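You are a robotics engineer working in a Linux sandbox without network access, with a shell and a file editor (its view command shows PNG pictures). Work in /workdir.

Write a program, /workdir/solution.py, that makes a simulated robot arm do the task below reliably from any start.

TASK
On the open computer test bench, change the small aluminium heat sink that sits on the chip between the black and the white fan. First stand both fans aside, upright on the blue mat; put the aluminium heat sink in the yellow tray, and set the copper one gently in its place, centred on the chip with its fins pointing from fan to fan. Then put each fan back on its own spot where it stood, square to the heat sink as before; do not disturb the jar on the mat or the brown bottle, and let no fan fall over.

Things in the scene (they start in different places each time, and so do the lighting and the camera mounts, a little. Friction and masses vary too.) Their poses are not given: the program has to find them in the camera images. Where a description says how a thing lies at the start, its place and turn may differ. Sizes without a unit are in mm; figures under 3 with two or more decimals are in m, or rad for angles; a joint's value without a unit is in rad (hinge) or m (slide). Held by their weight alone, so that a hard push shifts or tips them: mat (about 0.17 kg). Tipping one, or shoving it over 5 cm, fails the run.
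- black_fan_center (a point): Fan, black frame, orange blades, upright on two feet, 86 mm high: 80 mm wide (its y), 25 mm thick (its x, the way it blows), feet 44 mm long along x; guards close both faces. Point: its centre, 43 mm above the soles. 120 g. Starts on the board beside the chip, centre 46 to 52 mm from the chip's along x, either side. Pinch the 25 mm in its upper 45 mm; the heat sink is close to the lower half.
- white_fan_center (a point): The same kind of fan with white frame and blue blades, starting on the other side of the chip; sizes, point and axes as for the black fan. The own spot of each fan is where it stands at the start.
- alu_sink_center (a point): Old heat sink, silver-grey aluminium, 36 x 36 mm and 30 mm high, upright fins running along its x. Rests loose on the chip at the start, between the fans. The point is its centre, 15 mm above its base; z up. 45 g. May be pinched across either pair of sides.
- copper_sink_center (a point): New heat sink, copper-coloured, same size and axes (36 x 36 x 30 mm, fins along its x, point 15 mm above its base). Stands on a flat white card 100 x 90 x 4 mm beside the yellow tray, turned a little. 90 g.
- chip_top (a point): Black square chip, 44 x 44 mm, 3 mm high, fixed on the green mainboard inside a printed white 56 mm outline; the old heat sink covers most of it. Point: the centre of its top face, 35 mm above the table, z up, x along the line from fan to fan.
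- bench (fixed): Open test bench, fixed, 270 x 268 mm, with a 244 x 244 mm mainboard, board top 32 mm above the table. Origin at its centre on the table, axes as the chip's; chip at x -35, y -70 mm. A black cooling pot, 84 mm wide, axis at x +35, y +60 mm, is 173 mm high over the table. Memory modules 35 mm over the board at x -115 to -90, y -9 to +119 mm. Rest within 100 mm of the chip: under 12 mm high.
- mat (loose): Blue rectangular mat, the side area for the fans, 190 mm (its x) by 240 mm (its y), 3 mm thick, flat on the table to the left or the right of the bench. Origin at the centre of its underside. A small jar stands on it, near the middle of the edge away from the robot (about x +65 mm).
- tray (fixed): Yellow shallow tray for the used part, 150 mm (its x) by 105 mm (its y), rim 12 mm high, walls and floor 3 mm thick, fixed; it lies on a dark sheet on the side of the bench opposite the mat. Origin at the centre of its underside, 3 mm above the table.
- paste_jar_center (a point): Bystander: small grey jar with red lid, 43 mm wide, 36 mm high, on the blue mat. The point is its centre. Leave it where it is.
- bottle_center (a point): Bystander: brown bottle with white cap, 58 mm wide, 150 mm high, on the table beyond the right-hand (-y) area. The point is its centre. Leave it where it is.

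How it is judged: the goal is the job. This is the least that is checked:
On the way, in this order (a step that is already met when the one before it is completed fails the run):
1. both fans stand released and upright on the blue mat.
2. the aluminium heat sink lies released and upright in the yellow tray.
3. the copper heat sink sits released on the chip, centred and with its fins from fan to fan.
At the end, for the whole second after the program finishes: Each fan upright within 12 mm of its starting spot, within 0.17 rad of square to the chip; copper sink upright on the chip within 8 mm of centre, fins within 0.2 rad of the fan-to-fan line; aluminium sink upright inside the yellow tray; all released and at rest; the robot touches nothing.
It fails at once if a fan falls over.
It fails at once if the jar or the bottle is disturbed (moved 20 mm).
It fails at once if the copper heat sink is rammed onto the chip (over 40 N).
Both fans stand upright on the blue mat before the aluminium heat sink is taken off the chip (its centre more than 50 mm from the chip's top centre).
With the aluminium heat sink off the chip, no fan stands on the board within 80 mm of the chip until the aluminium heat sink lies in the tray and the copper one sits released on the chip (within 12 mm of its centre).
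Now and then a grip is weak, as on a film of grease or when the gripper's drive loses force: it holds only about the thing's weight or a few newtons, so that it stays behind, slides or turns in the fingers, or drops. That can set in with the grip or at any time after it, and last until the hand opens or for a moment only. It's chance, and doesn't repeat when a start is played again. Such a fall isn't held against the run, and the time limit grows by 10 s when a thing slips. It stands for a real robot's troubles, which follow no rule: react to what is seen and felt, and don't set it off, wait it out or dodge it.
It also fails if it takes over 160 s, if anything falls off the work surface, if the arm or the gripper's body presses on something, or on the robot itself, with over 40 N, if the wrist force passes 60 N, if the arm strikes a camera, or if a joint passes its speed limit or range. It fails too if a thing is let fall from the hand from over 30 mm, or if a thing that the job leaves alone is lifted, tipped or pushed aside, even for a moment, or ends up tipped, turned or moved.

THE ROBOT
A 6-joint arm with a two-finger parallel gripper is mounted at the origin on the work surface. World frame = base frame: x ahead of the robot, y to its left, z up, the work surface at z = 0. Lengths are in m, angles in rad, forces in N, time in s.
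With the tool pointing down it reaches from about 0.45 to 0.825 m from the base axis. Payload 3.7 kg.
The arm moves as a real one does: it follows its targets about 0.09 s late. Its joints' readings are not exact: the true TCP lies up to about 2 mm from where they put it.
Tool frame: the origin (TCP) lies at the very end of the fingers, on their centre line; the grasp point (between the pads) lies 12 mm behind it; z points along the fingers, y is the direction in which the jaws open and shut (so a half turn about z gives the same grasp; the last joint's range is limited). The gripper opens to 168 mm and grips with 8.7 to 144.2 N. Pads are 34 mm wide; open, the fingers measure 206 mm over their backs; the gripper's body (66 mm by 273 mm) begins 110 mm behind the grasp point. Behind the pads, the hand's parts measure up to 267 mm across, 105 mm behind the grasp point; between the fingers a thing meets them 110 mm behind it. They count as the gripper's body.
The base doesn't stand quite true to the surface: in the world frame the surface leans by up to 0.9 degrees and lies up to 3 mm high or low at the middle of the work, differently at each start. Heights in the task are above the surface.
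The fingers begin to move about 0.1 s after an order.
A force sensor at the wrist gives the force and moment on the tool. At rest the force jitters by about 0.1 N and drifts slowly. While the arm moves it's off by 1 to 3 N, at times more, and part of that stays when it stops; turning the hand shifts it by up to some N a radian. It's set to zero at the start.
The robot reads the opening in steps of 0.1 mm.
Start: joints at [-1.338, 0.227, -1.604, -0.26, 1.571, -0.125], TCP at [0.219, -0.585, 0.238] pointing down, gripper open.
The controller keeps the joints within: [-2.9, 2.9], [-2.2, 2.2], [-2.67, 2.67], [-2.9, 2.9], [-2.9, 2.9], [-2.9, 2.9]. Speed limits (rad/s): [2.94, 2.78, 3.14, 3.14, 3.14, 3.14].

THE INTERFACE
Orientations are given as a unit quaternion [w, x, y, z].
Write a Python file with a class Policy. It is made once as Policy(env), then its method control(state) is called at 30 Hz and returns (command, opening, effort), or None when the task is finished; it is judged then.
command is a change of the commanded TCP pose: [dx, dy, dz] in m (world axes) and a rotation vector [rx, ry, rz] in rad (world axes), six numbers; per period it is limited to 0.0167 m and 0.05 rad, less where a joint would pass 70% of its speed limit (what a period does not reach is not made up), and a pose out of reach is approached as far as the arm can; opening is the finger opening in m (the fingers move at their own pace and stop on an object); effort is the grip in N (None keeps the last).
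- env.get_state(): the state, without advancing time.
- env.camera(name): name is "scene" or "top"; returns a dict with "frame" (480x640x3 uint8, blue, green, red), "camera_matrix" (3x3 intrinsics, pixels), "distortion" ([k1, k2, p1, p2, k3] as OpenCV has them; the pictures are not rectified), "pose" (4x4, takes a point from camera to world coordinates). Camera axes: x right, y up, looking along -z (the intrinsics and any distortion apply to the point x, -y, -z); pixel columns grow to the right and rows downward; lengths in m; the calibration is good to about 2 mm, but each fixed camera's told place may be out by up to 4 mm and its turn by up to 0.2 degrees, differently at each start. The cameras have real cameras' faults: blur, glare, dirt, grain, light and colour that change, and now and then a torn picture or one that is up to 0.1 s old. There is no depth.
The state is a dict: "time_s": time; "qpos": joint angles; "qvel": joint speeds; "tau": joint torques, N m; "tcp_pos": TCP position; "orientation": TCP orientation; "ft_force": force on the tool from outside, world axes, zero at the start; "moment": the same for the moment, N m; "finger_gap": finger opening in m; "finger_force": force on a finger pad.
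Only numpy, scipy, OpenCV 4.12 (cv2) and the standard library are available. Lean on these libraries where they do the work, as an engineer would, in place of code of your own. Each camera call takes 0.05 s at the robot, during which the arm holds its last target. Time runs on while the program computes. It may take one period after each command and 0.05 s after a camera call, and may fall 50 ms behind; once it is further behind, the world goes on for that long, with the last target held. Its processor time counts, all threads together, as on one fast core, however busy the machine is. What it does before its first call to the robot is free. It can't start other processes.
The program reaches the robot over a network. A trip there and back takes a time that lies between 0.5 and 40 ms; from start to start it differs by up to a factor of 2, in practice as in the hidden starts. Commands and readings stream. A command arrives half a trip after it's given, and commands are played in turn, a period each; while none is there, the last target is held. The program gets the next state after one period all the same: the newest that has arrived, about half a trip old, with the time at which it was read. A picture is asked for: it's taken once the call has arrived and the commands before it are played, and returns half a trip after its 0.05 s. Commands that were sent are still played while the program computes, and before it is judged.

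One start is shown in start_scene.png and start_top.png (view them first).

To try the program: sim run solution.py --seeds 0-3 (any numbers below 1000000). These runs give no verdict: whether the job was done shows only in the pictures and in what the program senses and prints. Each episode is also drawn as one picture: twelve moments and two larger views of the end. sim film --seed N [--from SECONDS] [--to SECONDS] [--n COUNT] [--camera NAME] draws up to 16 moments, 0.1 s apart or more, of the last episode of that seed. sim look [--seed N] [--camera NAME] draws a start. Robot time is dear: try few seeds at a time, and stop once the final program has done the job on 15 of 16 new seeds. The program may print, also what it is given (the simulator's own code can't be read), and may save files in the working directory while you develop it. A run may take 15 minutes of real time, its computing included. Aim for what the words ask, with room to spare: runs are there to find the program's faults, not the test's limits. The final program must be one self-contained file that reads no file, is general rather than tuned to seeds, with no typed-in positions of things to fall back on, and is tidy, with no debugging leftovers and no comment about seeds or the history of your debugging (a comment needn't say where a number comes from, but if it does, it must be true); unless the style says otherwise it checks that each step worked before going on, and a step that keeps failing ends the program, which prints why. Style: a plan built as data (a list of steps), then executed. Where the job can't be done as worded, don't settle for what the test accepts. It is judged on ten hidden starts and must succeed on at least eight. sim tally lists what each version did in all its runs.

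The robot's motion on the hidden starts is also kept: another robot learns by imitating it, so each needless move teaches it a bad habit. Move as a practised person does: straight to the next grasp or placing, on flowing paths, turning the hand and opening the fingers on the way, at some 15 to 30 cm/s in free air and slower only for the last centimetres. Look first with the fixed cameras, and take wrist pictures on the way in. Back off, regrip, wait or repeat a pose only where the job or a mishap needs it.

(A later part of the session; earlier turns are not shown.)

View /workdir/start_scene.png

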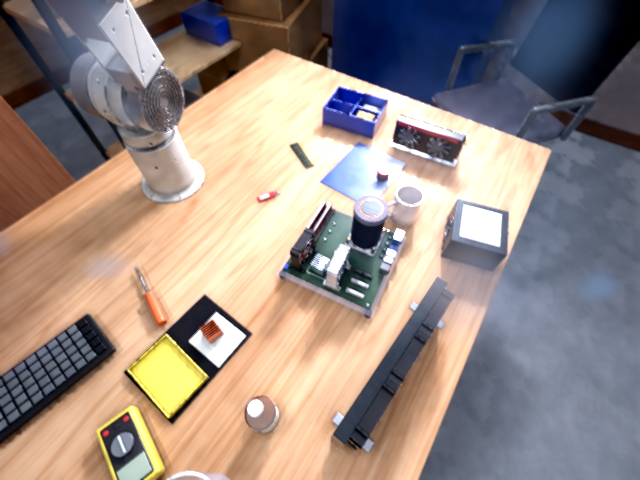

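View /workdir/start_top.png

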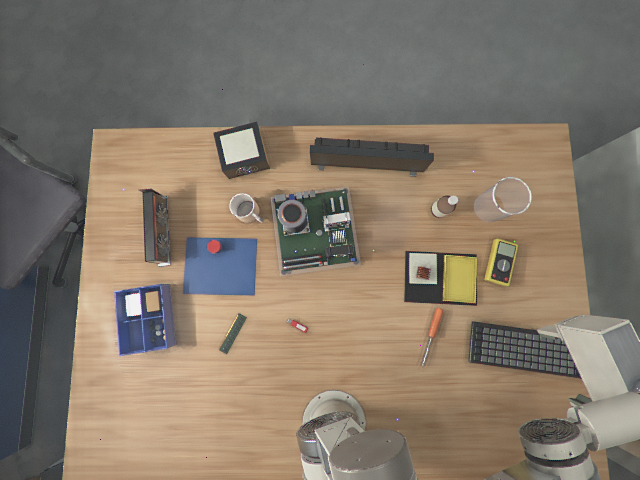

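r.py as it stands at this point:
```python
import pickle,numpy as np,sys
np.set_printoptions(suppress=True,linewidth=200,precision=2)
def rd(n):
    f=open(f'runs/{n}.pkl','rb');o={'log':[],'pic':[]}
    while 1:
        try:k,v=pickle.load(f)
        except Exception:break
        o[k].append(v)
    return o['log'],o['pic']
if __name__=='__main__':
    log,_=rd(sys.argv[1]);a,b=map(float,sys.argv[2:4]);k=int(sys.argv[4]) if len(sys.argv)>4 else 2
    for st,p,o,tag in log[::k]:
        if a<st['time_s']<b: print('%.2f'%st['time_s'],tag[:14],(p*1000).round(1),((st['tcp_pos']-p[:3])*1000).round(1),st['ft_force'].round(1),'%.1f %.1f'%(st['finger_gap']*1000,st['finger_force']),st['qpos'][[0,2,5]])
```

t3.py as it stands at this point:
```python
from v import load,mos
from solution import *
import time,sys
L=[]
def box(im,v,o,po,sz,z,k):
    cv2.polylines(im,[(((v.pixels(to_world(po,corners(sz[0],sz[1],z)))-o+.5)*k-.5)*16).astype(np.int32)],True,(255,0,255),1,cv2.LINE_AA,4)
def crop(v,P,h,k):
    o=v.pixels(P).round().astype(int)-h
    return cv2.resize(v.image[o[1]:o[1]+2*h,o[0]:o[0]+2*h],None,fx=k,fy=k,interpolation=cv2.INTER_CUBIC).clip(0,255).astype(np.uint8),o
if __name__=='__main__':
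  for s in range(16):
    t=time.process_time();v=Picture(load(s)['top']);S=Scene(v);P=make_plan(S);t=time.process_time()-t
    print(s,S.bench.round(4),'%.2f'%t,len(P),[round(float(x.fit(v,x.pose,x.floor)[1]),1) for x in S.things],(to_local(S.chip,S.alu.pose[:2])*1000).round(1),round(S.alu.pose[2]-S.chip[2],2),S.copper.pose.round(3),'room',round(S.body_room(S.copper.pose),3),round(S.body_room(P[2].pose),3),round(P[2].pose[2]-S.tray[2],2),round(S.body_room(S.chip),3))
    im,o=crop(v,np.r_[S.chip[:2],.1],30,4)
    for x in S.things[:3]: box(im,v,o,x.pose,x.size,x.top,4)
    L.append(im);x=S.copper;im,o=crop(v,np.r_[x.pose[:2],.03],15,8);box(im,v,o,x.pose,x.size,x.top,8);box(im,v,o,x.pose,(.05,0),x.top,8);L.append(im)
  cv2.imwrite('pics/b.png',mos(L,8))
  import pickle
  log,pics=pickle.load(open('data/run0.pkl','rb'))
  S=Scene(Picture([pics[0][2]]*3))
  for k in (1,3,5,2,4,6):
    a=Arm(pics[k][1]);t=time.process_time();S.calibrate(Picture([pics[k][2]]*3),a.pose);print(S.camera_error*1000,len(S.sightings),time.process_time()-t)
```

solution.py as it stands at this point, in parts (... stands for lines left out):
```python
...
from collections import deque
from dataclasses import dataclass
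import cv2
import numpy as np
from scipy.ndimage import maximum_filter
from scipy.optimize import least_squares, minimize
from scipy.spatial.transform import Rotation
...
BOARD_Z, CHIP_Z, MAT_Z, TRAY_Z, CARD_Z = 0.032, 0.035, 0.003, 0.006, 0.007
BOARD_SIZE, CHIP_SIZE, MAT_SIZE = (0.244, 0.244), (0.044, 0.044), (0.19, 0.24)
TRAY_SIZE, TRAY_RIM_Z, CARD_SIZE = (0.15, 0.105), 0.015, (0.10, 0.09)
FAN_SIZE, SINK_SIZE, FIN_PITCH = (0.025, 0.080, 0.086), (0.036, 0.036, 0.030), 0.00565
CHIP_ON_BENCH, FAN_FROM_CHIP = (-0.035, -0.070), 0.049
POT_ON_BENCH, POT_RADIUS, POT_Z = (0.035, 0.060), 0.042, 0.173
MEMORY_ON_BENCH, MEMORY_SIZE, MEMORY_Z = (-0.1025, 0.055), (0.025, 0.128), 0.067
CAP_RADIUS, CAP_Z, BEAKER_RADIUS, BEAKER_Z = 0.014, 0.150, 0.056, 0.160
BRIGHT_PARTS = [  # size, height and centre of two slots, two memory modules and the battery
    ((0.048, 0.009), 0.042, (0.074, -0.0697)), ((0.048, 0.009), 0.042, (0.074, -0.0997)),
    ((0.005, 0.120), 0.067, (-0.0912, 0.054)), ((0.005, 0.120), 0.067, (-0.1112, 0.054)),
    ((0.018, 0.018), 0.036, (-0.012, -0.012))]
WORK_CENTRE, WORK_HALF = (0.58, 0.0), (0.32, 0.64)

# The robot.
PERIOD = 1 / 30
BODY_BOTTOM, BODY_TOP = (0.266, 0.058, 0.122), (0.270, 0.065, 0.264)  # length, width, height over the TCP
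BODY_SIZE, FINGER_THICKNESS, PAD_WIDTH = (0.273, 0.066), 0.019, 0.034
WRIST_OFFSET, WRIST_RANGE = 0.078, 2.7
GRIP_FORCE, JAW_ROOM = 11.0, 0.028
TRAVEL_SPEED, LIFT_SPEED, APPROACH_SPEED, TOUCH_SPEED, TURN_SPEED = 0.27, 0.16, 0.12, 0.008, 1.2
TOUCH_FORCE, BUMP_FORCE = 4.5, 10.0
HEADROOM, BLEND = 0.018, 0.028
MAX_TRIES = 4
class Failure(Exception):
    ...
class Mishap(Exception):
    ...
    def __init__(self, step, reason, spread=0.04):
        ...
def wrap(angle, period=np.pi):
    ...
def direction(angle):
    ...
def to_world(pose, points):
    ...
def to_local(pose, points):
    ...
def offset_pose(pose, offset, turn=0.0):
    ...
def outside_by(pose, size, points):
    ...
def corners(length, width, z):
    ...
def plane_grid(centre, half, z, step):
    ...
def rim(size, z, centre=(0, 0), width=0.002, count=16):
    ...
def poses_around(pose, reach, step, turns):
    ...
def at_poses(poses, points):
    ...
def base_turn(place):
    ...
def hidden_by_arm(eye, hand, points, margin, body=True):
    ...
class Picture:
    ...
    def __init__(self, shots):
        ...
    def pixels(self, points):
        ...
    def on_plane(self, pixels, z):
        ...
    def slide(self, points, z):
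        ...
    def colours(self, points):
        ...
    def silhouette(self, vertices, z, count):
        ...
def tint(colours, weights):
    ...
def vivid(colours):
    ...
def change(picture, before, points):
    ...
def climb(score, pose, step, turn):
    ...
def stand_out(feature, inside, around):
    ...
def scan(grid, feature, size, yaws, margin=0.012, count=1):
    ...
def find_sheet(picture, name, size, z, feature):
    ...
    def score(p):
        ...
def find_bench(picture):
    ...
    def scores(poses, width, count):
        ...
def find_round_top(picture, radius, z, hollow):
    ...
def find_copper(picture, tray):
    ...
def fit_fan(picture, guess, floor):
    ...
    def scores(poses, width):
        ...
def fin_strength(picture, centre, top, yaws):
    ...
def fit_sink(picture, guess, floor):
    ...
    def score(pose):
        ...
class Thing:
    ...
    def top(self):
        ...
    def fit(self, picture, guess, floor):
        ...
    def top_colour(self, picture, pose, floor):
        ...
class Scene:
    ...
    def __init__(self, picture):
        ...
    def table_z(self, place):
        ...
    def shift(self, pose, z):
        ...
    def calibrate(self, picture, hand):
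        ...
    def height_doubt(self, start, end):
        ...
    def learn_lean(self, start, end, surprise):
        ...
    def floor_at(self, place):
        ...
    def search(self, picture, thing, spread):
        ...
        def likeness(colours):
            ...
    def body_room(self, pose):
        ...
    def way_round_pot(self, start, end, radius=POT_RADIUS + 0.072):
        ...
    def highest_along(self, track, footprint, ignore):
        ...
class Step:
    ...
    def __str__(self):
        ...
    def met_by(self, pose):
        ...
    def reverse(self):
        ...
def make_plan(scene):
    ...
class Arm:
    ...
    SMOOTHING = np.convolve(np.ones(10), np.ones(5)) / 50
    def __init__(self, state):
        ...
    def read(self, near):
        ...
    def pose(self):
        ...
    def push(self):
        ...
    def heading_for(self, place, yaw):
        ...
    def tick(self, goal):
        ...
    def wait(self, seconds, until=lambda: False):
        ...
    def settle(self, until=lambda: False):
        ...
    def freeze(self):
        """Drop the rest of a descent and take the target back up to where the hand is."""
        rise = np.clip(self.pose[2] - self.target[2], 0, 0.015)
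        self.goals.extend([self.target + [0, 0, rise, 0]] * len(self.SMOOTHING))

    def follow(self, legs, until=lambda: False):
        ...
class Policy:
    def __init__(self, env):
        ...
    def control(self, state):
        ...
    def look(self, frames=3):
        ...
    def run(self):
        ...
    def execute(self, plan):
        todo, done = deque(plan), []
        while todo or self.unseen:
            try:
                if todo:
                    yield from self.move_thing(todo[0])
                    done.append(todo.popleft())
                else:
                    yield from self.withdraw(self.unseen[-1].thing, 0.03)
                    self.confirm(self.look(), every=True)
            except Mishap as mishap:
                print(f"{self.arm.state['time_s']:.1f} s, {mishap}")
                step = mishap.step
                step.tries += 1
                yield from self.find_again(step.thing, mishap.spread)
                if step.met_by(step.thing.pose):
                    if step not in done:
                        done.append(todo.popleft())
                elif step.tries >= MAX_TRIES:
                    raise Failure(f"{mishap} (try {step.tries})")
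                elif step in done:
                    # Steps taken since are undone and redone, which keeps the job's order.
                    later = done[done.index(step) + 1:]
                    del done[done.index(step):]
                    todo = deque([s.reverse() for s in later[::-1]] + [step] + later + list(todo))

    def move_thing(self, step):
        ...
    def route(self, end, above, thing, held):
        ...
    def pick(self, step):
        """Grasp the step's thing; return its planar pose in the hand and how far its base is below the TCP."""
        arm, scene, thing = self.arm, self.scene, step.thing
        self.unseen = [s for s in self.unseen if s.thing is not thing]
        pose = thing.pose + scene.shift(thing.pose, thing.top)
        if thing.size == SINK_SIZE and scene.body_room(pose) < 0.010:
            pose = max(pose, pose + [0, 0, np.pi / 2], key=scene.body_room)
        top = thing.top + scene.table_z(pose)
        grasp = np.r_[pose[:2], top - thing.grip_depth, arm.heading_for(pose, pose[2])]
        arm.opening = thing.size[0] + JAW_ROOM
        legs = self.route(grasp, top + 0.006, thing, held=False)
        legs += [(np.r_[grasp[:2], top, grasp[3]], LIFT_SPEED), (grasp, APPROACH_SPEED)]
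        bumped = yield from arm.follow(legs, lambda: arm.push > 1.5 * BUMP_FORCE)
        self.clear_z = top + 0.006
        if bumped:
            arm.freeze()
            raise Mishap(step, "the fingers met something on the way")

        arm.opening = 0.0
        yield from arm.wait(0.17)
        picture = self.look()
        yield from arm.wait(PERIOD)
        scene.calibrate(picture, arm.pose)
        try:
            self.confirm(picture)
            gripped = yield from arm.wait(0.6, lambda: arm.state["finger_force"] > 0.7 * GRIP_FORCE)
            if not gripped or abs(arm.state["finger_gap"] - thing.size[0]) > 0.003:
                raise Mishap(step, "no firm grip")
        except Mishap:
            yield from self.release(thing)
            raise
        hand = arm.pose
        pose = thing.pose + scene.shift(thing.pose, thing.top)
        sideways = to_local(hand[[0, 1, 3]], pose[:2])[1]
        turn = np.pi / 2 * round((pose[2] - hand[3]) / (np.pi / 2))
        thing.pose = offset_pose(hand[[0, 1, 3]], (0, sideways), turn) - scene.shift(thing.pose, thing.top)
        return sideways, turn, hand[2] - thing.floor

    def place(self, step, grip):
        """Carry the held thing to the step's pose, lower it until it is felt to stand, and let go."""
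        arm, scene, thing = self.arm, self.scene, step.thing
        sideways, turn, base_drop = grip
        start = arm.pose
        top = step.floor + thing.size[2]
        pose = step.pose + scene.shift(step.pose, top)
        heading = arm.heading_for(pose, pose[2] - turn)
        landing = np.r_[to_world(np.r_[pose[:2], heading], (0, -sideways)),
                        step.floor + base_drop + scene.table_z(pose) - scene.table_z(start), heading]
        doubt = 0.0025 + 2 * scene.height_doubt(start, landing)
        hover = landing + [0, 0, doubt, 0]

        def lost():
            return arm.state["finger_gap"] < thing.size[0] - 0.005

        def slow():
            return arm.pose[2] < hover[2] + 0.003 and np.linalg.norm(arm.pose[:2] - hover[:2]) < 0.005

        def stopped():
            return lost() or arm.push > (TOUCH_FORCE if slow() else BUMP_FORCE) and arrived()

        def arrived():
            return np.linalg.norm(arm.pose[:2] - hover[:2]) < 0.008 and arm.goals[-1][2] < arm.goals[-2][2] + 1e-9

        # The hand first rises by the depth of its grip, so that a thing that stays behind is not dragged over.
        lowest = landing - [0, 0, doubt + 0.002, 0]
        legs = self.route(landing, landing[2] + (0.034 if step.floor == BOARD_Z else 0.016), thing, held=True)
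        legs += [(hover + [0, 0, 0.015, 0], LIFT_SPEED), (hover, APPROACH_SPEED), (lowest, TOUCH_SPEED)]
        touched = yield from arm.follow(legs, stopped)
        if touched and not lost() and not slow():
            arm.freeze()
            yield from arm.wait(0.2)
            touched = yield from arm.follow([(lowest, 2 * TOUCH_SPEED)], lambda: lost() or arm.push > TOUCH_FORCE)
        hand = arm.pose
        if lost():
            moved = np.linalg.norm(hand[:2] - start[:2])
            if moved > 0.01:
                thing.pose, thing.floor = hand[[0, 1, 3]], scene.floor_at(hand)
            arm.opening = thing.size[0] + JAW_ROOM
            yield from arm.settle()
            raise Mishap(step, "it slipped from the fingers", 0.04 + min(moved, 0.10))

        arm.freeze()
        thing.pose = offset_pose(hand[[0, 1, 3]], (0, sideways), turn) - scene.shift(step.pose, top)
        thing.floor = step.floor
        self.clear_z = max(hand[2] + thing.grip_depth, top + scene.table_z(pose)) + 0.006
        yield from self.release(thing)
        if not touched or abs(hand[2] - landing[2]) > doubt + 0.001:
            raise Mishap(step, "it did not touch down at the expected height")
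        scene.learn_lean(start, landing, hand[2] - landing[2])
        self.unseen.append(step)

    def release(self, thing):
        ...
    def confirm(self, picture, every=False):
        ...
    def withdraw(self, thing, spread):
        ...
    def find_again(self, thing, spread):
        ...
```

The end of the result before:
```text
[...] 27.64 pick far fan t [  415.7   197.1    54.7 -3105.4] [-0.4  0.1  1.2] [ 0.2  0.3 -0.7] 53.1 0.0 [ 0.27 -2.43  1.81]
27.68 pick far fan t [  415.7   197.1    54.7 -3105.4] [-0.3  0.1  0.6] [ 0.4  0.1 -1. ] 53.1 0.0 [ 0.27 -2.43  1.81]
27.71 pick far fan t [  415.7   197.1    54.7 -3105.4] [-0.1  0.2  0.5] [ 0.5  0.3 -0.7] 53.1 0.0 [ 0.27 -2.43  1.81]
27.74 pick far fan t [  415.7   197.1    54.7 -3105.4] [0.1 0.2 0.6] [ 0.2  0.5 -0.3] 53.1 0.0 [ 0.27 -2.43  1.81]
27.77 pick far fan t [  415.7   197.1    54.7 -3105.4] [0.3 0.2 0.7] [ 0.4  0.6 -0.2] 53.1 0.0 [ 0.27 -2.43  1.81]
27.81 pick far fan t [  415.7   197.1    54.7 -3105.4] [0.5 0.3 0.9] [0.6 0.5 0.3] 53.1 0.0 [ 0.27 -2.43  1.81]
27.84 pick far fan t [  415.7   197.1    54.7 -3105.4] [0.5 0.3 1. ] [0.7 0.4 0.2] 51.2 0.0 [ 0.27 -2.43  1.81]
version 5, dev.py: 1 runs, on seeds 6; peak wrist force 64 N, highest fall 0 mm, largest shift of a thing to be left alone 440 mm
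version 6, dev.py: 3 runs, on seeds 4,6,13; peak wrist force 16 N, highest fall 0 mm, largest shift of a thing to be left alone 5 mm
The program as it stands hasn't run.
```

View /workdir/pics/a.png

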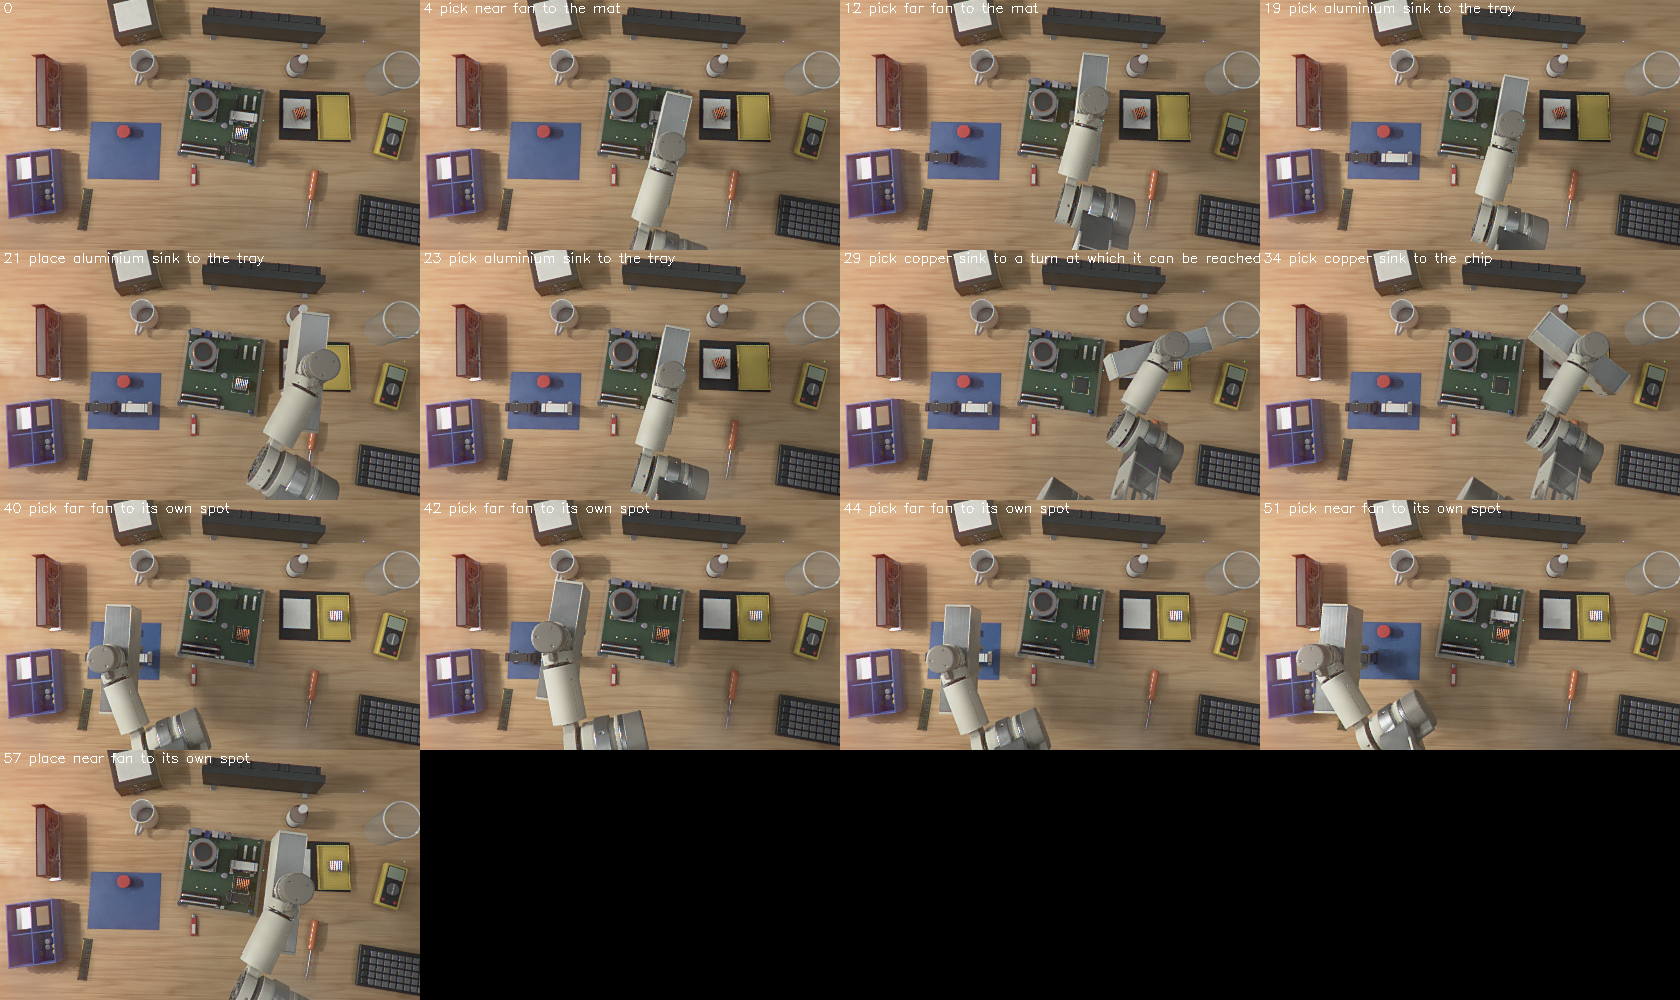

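```bash
cd /workdir; cat > an.py <<'E'
from r import *
from t3 import *
import glob,os
def events(log):
    ev=[]
    for (a,ta,oa,ga),(b,tb,ob,gb) in zip(log,log[1:]):
        if ga.startswith('pick') and gb.startswith('place'): ev.append(['g',gb,a['time_s'],Arm(b).pose])
        if oa==0 and ob>0 and ev and ev[-1][0]=='g': ev[-1]+=[b['time_s'],Arm(b).pose];ev[-1][0]='d'
    return ev
if __name__=='__main__':
  L=[]
  for n in sorted(glob.glob('runs/*'))[:int(sys.argv[1])]:
    log,pics=rd(os.path.basename(n)[:-4]);P=[(st['time_s'],Picture(sh),Arm(st).pose) for _,st,sh in pics];S=Scene(P[0][1])
    for t,v,h in P[1:]:
        if h[2]<.1:S.calibrate(v,h)
    print(n,S.camera_error*1000);row=[]
    for _,tag,t0,h0,t1,h1 in events(log):
        th=[x for x in S.things if x.name in tag][0];fl=S.floor_at(h1)
        if abs(h1[2]-fl-th.size[2]+th.grip_depth)>.012: continue
        side=to_local(h0[[0,1,3]],(th.pose+S.shift(th.pose,th.top))[:2])[1]
        turn=np.pi/2*round((th.pose[2]-h0[3])/(np.pi/2))
        th.floor=fl;p=offset_pose(h1[[0,1,3]],(0,side),turn);th.pose=p-S.shift(p,th.top)
        for t,v,h in P:
            if t>t1 and not hidden_by_arm(v.eye,h,to_world(th.pose,corners(*th.size[:2],th.top)),.005).any():
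                q,r=th.fit(v,th.pose,fl);print('  ',tag[6:30],p[:2],'side %.1f'%(side*1000),(q-th.pose)[:2]*1000,round(r,1))
                H=20 if 'fan' in tag else 12;im,o=crop(v,np.r_[p[:2],th.top-.01],H,120/H);box(im,v,o,th.pose,th.size,th.top,120/H);row.append(im);break
    L+=(row+[row[0]*0]*8)[:8]
  cv2.imwrite('pics/a.png',mos(L,8))
E
python3 an.py 9
```

View /workdir/pics/a.png

```text
runs/0.42637.pkl [ 1.42 -1.69  5.04]
   near fan to the mat [0.41 0.38] side 1.5 [1.61 8.06] 2.0
   far fan to the mat [0.42 0.27] side 0.7 [1.18 3.94] 3.9
   aluminium sink to the tr [ 0.56 -0.38] side -1.0 [ 1.43 -6.47] 8.3
   copper sink to a turn at [ 0.57 -0.26] side 0.9 [ 27.46 -14.35] 0.3
   copper sink to the chip [ 0.5  -0.07] side -0.6 [ 0.18 -4.24] 7.0
   far fan to its own spot [ 0.55 -0.07] side 1.1 [1.64 0.1 ] 3.4
   near fan to its own spot [ 0.45 -0.07] side 1.8 [1.6  2.22] 1.4
runs/0.45887.pkl [-3.99 -2.67  2.44]
   near fan to the mat [0.41 0.31] side 3.0 [-0.19  3.03] 3.3
   far fan to the mat [0.42 0.2 ] side -1.5 [-1.04  4.28] 1.8
   aluminium sink to the tr [ 0.51 -0.38] side -1.0 [0.07 0.04] 6.1
   copper sink to the chip [ 0.48 -0.12] side -0.9 [ 0.65 -0.99] 3.0
   far fan to its own spot [ 0.53 -0.12] side -0.6 [ 1.08 -0.24] 1.6
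   near fan to its own spot [ 0.42 -0.11] side 0.5 [1.12 6.2 ] 2.7
runs/0.46486.pkl [ 0.29 -1.12  2.04]
   near fan to the mat [0.54 0.43] side 1.0 [-1.61  1.58] 3.9
   far fan to the mat [0.55 0.32] side 0.2 [-0.06  7.91] 1.9
   aluminium sink to the tr [ 0.49 -0.17] side -1.0 [ 1.71 -2.29] 6.0
   copper sink to the chip [ 0.61 -0.02] side -1.3 [-0.5   3.87] 4.5
   far fan to its own spot [ 0.66 -0.03] side -0.8 [1.99 2.15] 1.8
   near fan to its own spot [ 0.56 -0.01] side 0.3 [ 1.2  -0.34] 3.4
```

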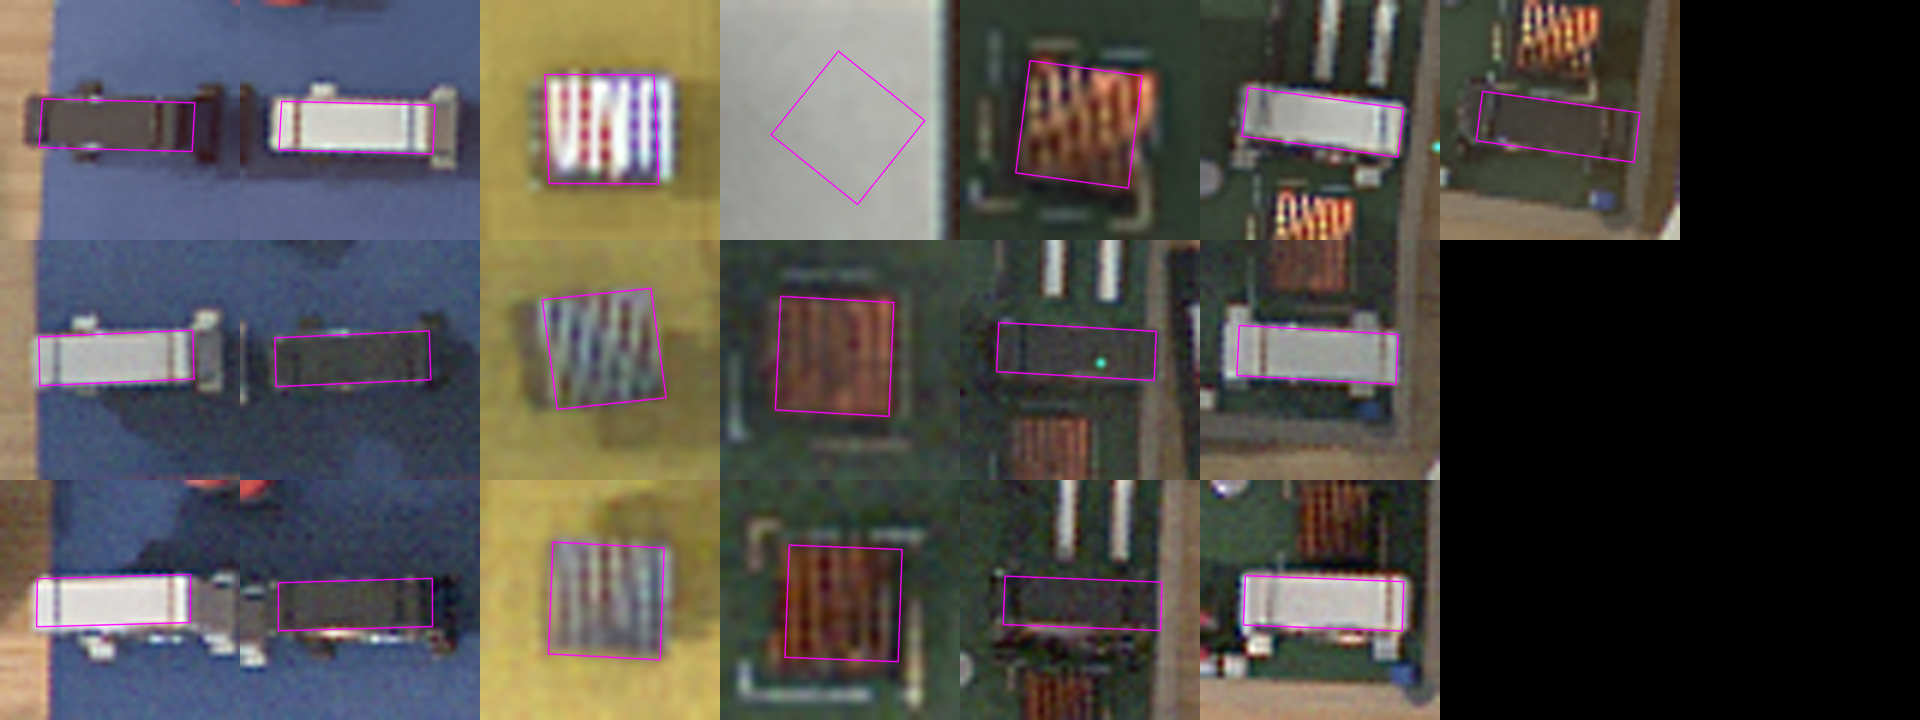

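```bash
cd /workdir; cat > h3.py <<'E'
from r import *
from t3 import *
import glob,os
log,pics=pickle.load(open('data/run0.pkl','rb'))
L=[]
for k in (1,3,5,6):
    tag,st,t,s=pics[k];v=Picture([s]*3);h=Arm(st).pose;H=80 if k<6 else 60;K=480/H
    im,o=crop(v,h[:3]+[0,0,.19],H,K)
    for b,col in((BODY_BOTTOM,(255,0,255)),(BODY_TOP,(0,160,0))):
        P=to_world(h[[0,1,3]],corners(*b))+[0,0,h[2]]
        cv2.polylines(im,[(((v.pixels(P)-o+.5)*K-.5)*16).astype(np.int32)],True,col,1,cv2.LINE_AA,4)
    L.append(im)
cv2.imwrite('pics/a.png',mos(L,2))
E
python3 h3.py
```

View /workdir/pics/a.png

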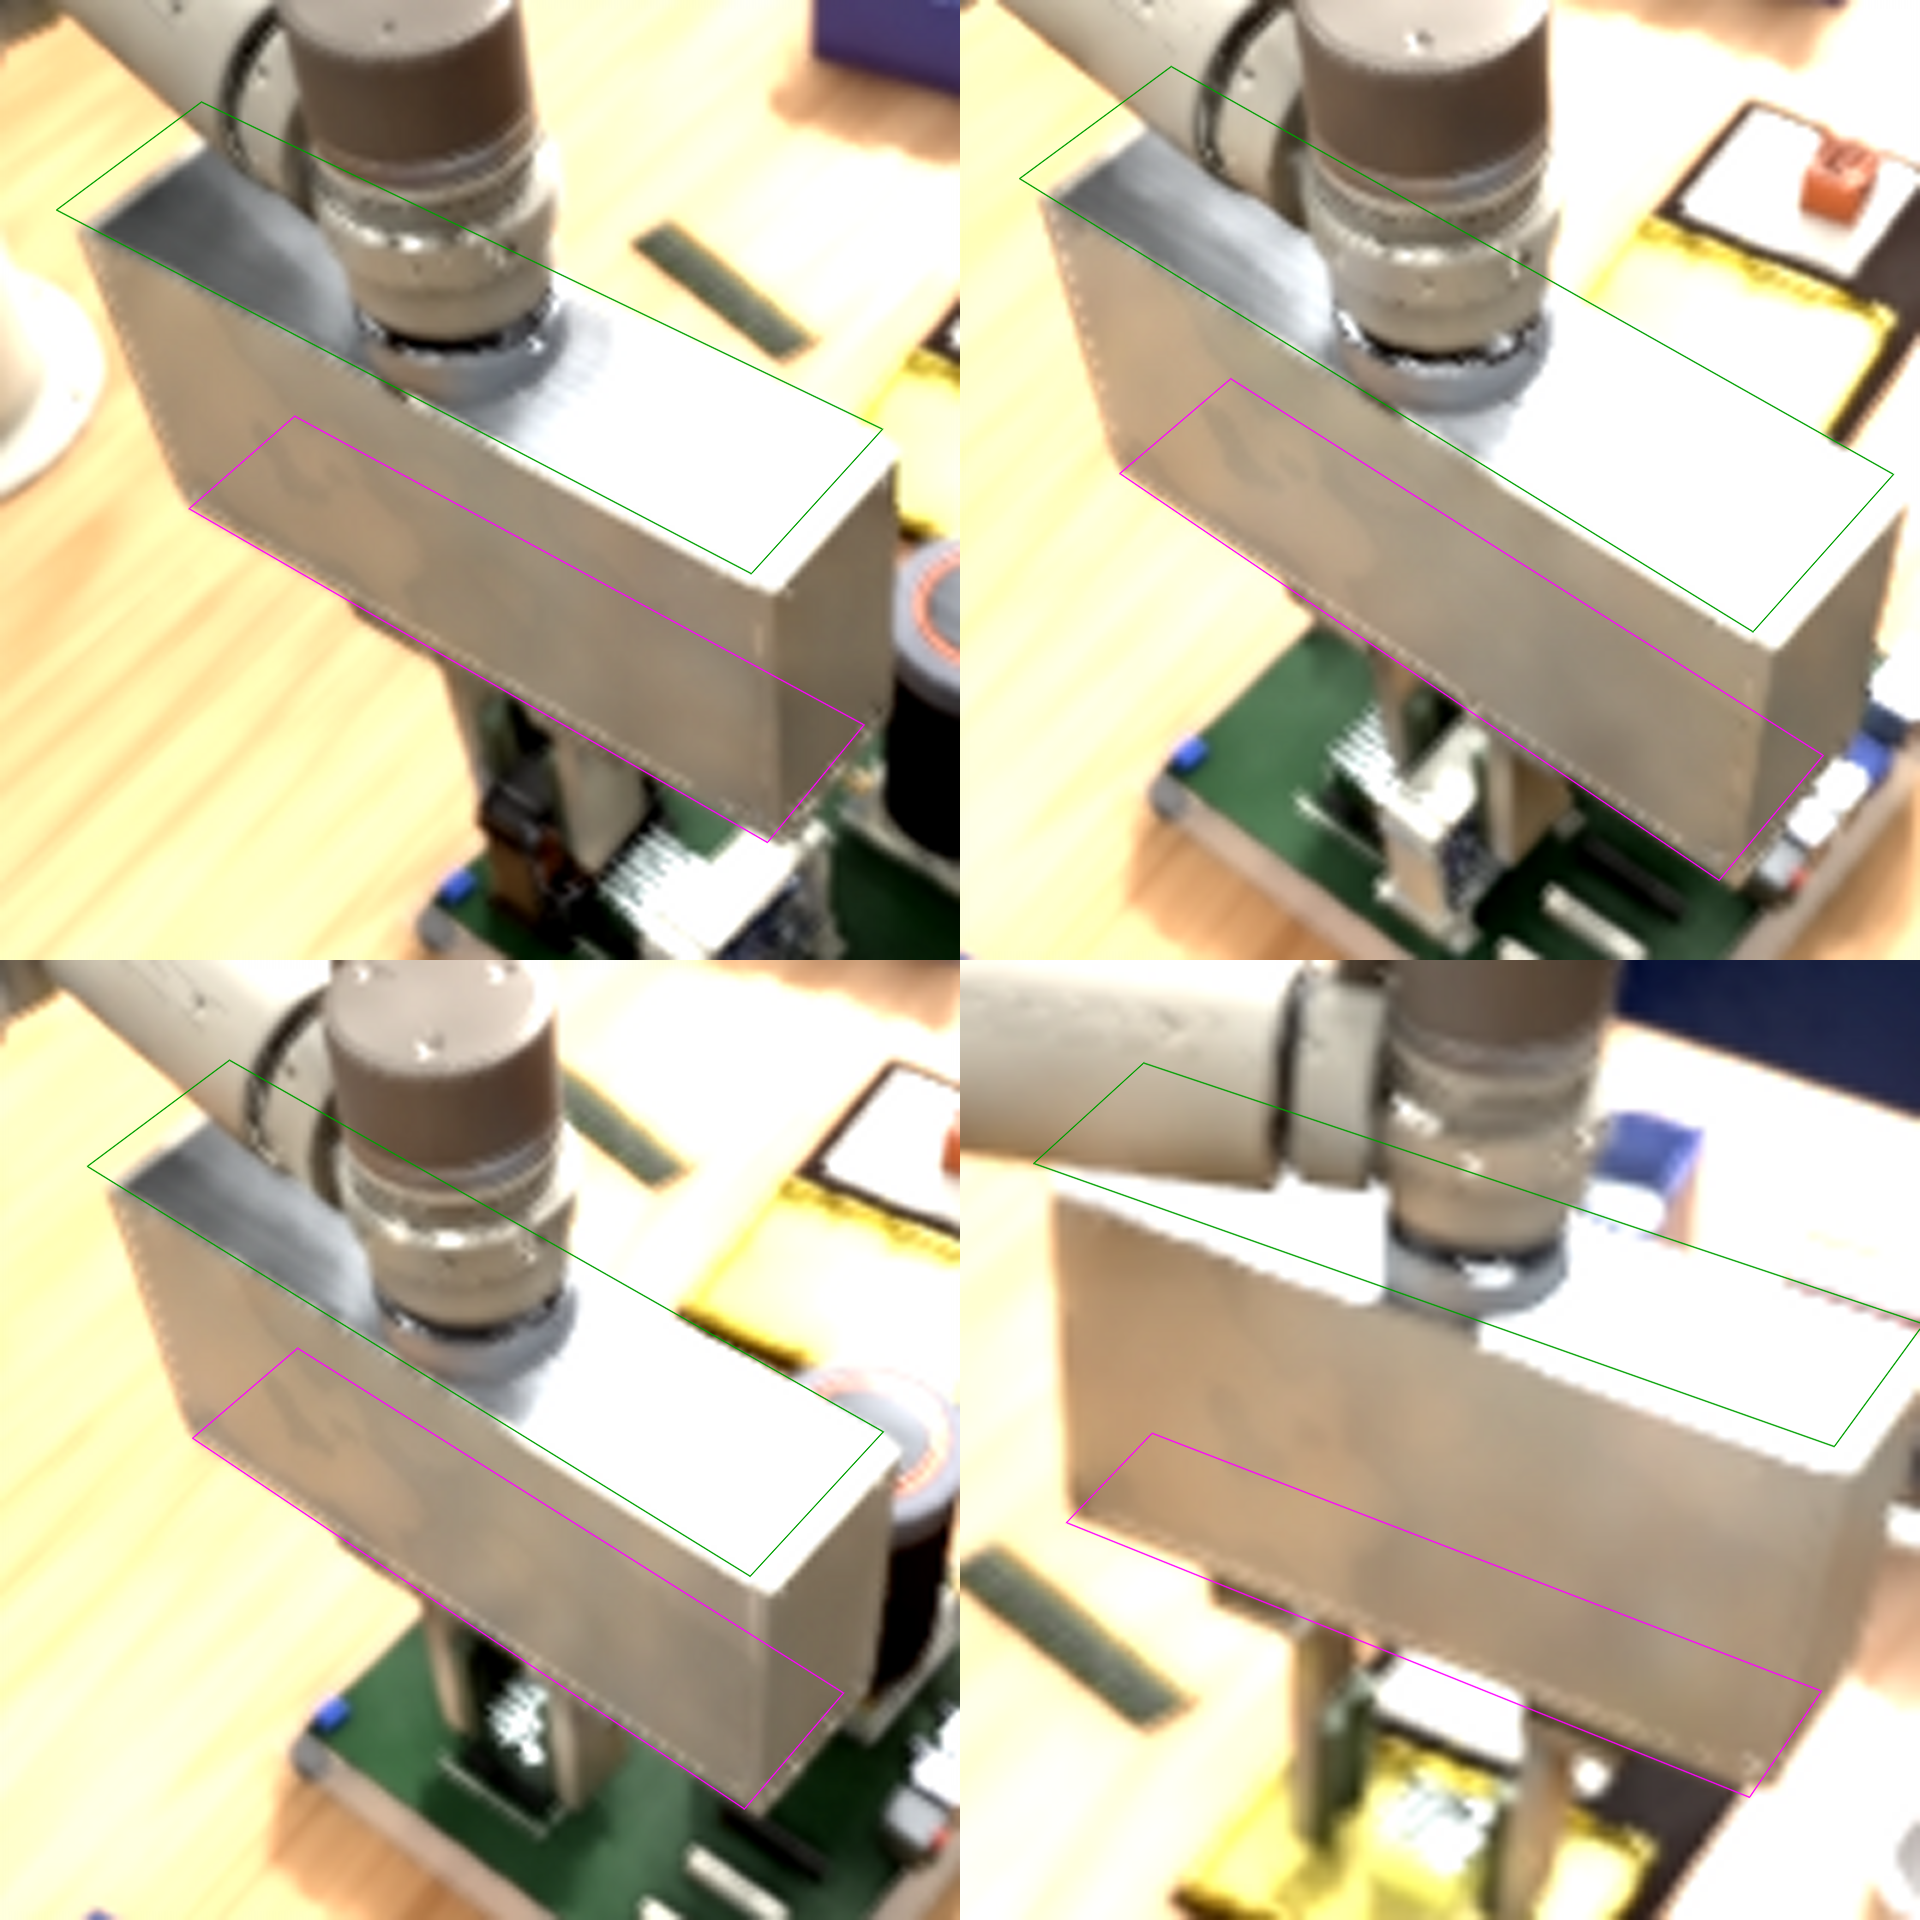

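```bash
cd /workdir; python3 - <<'E'
s=open('solution.py').read()
def R(a,b):
    global s
    assert s.count(a)==1,(a,s.count(a)); s=s.replace(a,b)
R('(0.266, 0.058, 0.122), (0.270, 0.065, 0.264)','(0.275, 0.068, 0.130), (0.275, 0.068, 0.256)')
R('''        def slow():
''','''        def weak_at_start():
            return arm.state["finger_force"] < GRIP_FORCE / 2 and np.linalg.norm(arm.target[:2] - start[:2]) < 0.006

        def slow():
''')
R("return lost() or arm.push > (TOUCH_FORCE if slow() else BUMP_FORCE) and arrived()","return lost() or weak_at_start() or arrived() and arm.push > (TOUCH_FORCE if slow() else BUMP_FORCE)")
R('''        if touched and not lost() and not slow():
''','''        if weak_at_start() and not lost():
            arm.freeze()
            if not (yield from arm.wait(0.2, lost)):
                yield from arm.follow([(start, 0.05)], lambda: lost() or arm.push > TOUCH_FORCE)
            arm.freeze()
            if not lost():
                yield from self.release(thing)
                raise Mishap(step, "the grip went weak", spread=0)
        elif touched and not lost() and not slow():
''')
R('''        """Drop the rest of a descent and take the target back up to where the hand is."""
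        rise = np.clip(self.pose[2] - self.target[2], 0, 0.015)''','''        """Drop the rest of a vertical move and take the target back to the height of the hand."""
        rise = np.clip(self.pose[2] - self.target[2], -0.015, 0.015)''')
R('''                yield from self.find_again(step.thing, mishap.spread)
''','''                if mishap.spread:
                    yield from self.find_again(step.thing, mishap.spread)
''')
R('''        legs = self.route(grasp, top + 0.006, thing, held=False)
        legs += [(np.r_[grasp[:2], top, grasp[3]], LIFT_SPEED), (grasp, APPROACH_SPEED)]
''','''        legs = [(grasp, APPROACH_SPEED)]
        if np.abs(grasp - arm.target)[[0, 1, 3]].max() > 0.008:
            legs[:0] = self.route(grasp, top + 0.006, thing, held=False) + [(np.r_[grasp[:2], top, grasp[3]], LIFT_SPEED)]
''')
open('solution.py','w').write(s)
E
cat solution.py hook.py > dev.py; sim run dev.py --seeds 16-23
```

```text
seed 16: ran (46.55 s, 0.22 s of it while the program computed)
  peaks (forces smoothed over 0.04 s; joint_speed as a share of its limit): {'wrist_N': 13.52, 'joint_speed': 0.42}
  printed:
      dump /workdir/runs/0.42901.pkl
      touch 2.2 cam [-0.6 -0.1 -0.2] 6
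      fit near fan d [-0.7 -4.4] dyaw 0.01 rating 3.5
      touch 0.2 cam [-0.4  0.1 -0. ] 10
      fit far fan d [-0.3 -3. ] dyaw 0.00 rating 2.0
      touch -3.1 cam [ 0.1  0.4 -0.1] 14
      touch -0.0 cam [ 0.9  0.4 -0.7] 24
      touch -1.6 cam [ 0.9  0.3 -1.1] 32
      fit aluminium sink d [-0.6  2.2] dyaw -0.03 rating 5.3
      fit copper sink d [ 1.4 -3.5] dyaw -0.01 rating 5.9
      touch 0.3 cam [ 0.8  0.7 -2.2] 40
      fit far fan d [ 0.6 -0.4] dyaw 0.01 rating 1.6
      touch 0.7 cam [ 1.1  0.9 -3.2] 48
      fit near fan d [ 1.  -2.5] dyaw -0.01 rating 3.9
    Done: the heat sink is changed and both fans are back.
seed 17: ran (41.02 s, 0.28 s of it while the program computed)
  peaks (forces smoothed over 0.04 s; joint_speed as a share of its limit): {'wrist_N': 10.88, 'joint_speed': 0.24}
  printed:
      dump /workdir/runs/0.44894.pkl
      touch -3.2 cam [ 1.3 -6.6 -0. ] 5
      fit near fan d [-0.6  2.9] dyaw -0.01 rating 1.8
      touch -0.6 cam [ 1.  -6.6 -0.4] 8
      fit far fan d [-1.8 -1. ] dyaw 0.02 rating 3.1
      touch 0.8 cam [ 1.3 -6.7 -0.4] 12
      touch -0.3 cam [ 2.3 -6.9 -1.1] 22
      fit aluminium sink d [-3.1  0.9] dyaw -0.01 rating 5.5
      fit copper sink d [-1.3  1.1] dyaw -0.02 rating 6.5
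      touch 0.1 cam [ 3.  -6.4 -3.3] 30
      fit far fan d [-0.2  0.1] dyaw -0.00 rating 3.7
      touch -0.2 cam [ 3.3 -6.4 -3.5] 39
      fit near fan d [ 1.8 -0.2] dyaw -0.05 rating 1.7
    Done: the heat sink is changed and both fans are back.
seed 18: ran (42.83 s, 0.21 s of it while the program computed)
  peaks (forces smoothed over 0.04 s; joint_speed as a share of its limit): {'wrist_N': 10.82, 'joint_speed': 0.42}
  printed:
      dump /workdir/runs/0.41857.pkl
      touch -0.8 cam [-0.3 -3.5 -0.2] 4
      fit near fan d [1.9 9.7] dyaw 0.01 rating 2.2
      touch -1.4 cam [-1.4 -4.  -1.3] 7
      fit far fan d [1.1 1.2] dyaw 0.01 rating 3.4
      touch -1.2 cam [-2.9 -3.8 -1.2] 9
      touch 0.3 cam [-2.2 -3.5 -2.4] 20
      fit aluminium sink d [-1.1 -1.4] dyaw -0.01 rating 6.4
      fit copper sink d [-0.5  0.4] dyaw -0.01 rating 7.7
      touch 0.4 cam [-2.1 -3.5 -2. ] 29
      fit far fan d [-0.7 -0.8] dyaw 0.01 rating 3.5
      touch -0.1 cam [-1.6 -3.5 -1.7] 38
      fit near fan d [2.5 0.7] dyaw 0.03 rating 1.8
    Done: the heat sink is changed and both fans are back.
seed 19: ran (43.53 s, 0.2 s of it while the program computed)
  peaks (forces smoothed over 0.04 s; joint_speed as a share of its limit): {'wrist_N': 10.82, 'joint_speed': 0.32}
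  printed:
      dump /workdir/runs/0.43597.pkl
      touch 3.3 cam [-3.3 -6.3 -0.4] 4
      fit near fan d [-2.3 -1.7] dyaw 0.03 rating 1.9
      touch -0.7 cam [-3.7 -6.8 -1.1] 7
      fit far fan d [-2.1 -0.5] dyaw 0.00 rating 4.2
      touch -0.7 cam [-3.9 -6.8 -1. ] 11
      fit aluminium sink d [ 1.4 -2.3] dyaw -0.01 rating 8.9
      touch 0.4 cam [-4.2 -6.2 -1.8] 23
      fit copper sink d [-1.9 -1.6] dyaw -0.01 rating 5.8
      touch 0.2 cam [-3.7 -5.9 -0.3] 34
      fit far fan d [-0.4  0.3] dyaw 0.02 rating 4.1
      touch -0.2 cam [-2.7 -6.3 -0.5] 44
      fit near fan d [1.4 1.4] dyaw 0.02 rating 1.4
    Done: the heat sink is changed and both fans are back.
seed 20: ran (41.26 s, 0.25 s of it while the program computed)
  peaks (forces smoothed over 0.04 s; joint_speed as a share of its limit): {'wrist_N': 12.25, 'joint_speed': 0.45}
  printed:
      dump /workdir/runs/0.43518.pkl
      touch 3.2 cam [-2.8  0.3 -0.4] 6
      fit near fan d [-1.3 -4.9] dyaw -0.00 rating 2.9
      touch -0.8 cam [-2.8  0.4 -0.3] 10
      fit far fan d [-1.5 -1.9] dyaw -0.00 rating 1.8
      touch -0.0 cam [-2.5  0.4 -0.3] 15
      touch -0.0 cam [-1.   0.2 -2.7] 22
      fit aluminium sink d [-1.8  3.1] dyaw 0.00 rating 6.2
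      fit copper sink d [ 0.5 -1.7] dyaw 0.01 rating 10.4
      touch 0.3 cam [-0.9  0.6 -5.1] 29
      fit far fan d [ 1.4 -2.9] dyaw 0.00 rating 1.4
      touch -0.6 cam [-0.7  0.7 -6.6] 37
      fit near fan d [ 0.  -3.1] dyaw -0.01 rating 2.7
    Done: the heat sink is changed and both fans are back.
seed 21: ran (42.08 s, 0.22 s of it while the program computed)
  peaks (forces smoothed over 0.04 s; joint_speed as a share of its limit): {'wrist_N': 11.49, 'joint_speed': 0.43}
  printed:
      dump /workdir/runs/0.46194.pkl
      touch 2.7 cam [-5.4 -4.5 -0.2] 3
      fit near fan d [ 0.  -3.8] dyaw -0.01 rating 2.5
      touch 1.2 cam [-5.5 -5.5 -0.7] 6
      fit far fan d [-1.4  6.8] dyaw 0.02 rating 1.7
      touch 1.2 cam [-6.1 -5.5 -0.5] 8
      touch -0.0 cam [-4.1 -6.1 -6.1] 17
      fit aluminium sink d [-2.5  3. ] dyaw -0.02 rating 3.6
      fit copper sink d [1.4 0.4] dyaw 0.03 rating 8.0
      touch -0.6 cam [-3.6 -5.9 -6.8] 26
      fit far fan d [0.8 1.2] dyaw -0.02 rating 1.7
      touch -0.3 cam [-3.4 -6.  -6.7] 35
      fit near fan d [ 1.6 -2.1] dyaw -0.00 rating 3.6
    Done: the heat sink is changed and both fans are back.
seed 22: ran (45.35 s, 0.22 s of it while the program computed)
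  peaks (forces smoothed over 0.04 s; joint_speed as a share of its limit): {'wrist_N': 10.61, 'joint_speed': 0.45}
  printed:
      dump /workdir/runs/0.42696.pkl
      touch -1.6 cam [-1.6  0.6 -0.3] 6
      fit near fan d [-0.1  2.5] dyaw 0.01 rating 2.3
      touch 0.4 cam [-1.   0.5  0.2] 10
      fit far fan d [-0.8 -0.6] dyaw 0.01 rating 4.3
      touch 0.2 cam [-1.1  0.3  0.1] 14
      touch 0.0 cam [-0.9  0.2 -0.7] 24
      fit aluminium sink d [-0.7 -3.1] dyaw -0.02 rating 5.3
      fit copper sink d [-1.4 -0.5] dyaw 0.02 rating 3.4
      touch -0.3 cam [-0.2 -0.4 -4.5] 33
      fit far fan d [-0.1 -0. ] dyaw 0.02 rating 2.8
      touch 0.1 cam [-0.1 -0.5 -4.5] 43
      fit near fan d [1.4 0.6] dyaw -0.03 rating 1.2
    Done: the heat sink is changed and both fans are back.
seed 23: ran (48.17 s, 0.31 s of it while the program computed)
  peaks (forces smoothed over 0.04 s; joint_speed as a share of its limit): {'wrist_N': 8.08, 'joint_speed': 0.43}
  printed:
      dump /workdir/runs/0.43033.pkl
      touch 2.7 cam [-2.7  0.2 -0.3] 2
      fit near fan d [-2. -4.] dyaw -0.01 rating 2.2
      touch -0.5 cam [-2.8  1.1 -0.6] 5
      fit far fan d [-1.8  8.8] dyaw -0.01 rating 1.6
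    17.8 s, aluminium sink to the tray: the grip went weak
    24.0 s, aluminium sink to the tray: it did not touch down at the expected height
      fit aluminium sink d [ 1.9 -2.9] dyaw 0.03 rating 6.7
      fit aluminium sink d [-1.8 -2.7] dyaw 0.23 rating 0.7
      fit aluminium sink d [ 6.4 -5.8] dyaw -0.09 rating 1.5
      fit aluminium sink d [4. 9.] dyaw -1.55 rating 3.1
      touch 0.8 cam [-1.1  0.4 -5.6] 19
      fit copper sink d [ 0.4 -3. ] dyaw -0.00 rating 5.7
      touch 0.1 cam [-0.1  0.9 -6.3] 27
      fit far fan d [1.1 5.6] dyaw -0.03 rating 1.5
      touch -0.2 cam [ 0.3  1.1 -5.7] 36
      fit near fan d [ 1.3 -2.1] dyaw -0.01 rating 3.3
    Done: the heat sink is changed and both fans are back.
seed 16 drawn, picture: /workdir/pics/film_32_16.png
seed 17 drawn, picture: /workdir/pics/film_32_17.png
seed 18 drawn, picture: /workdir/pics/film_32_18.png
seed 19 drawn, picture: /workdir/pics/film_32_19.png
seed 20 drawn, picture: /workdir/pics/film_32_20.png
seed 21 drawn, picture: /workdir/pics/film_32_21.png
seed 22 drawn, picture: /workdir/pics/film_32_22.png
seed 23 drawn, picture: /workdir/pics/film_32_23.png
8 run
```

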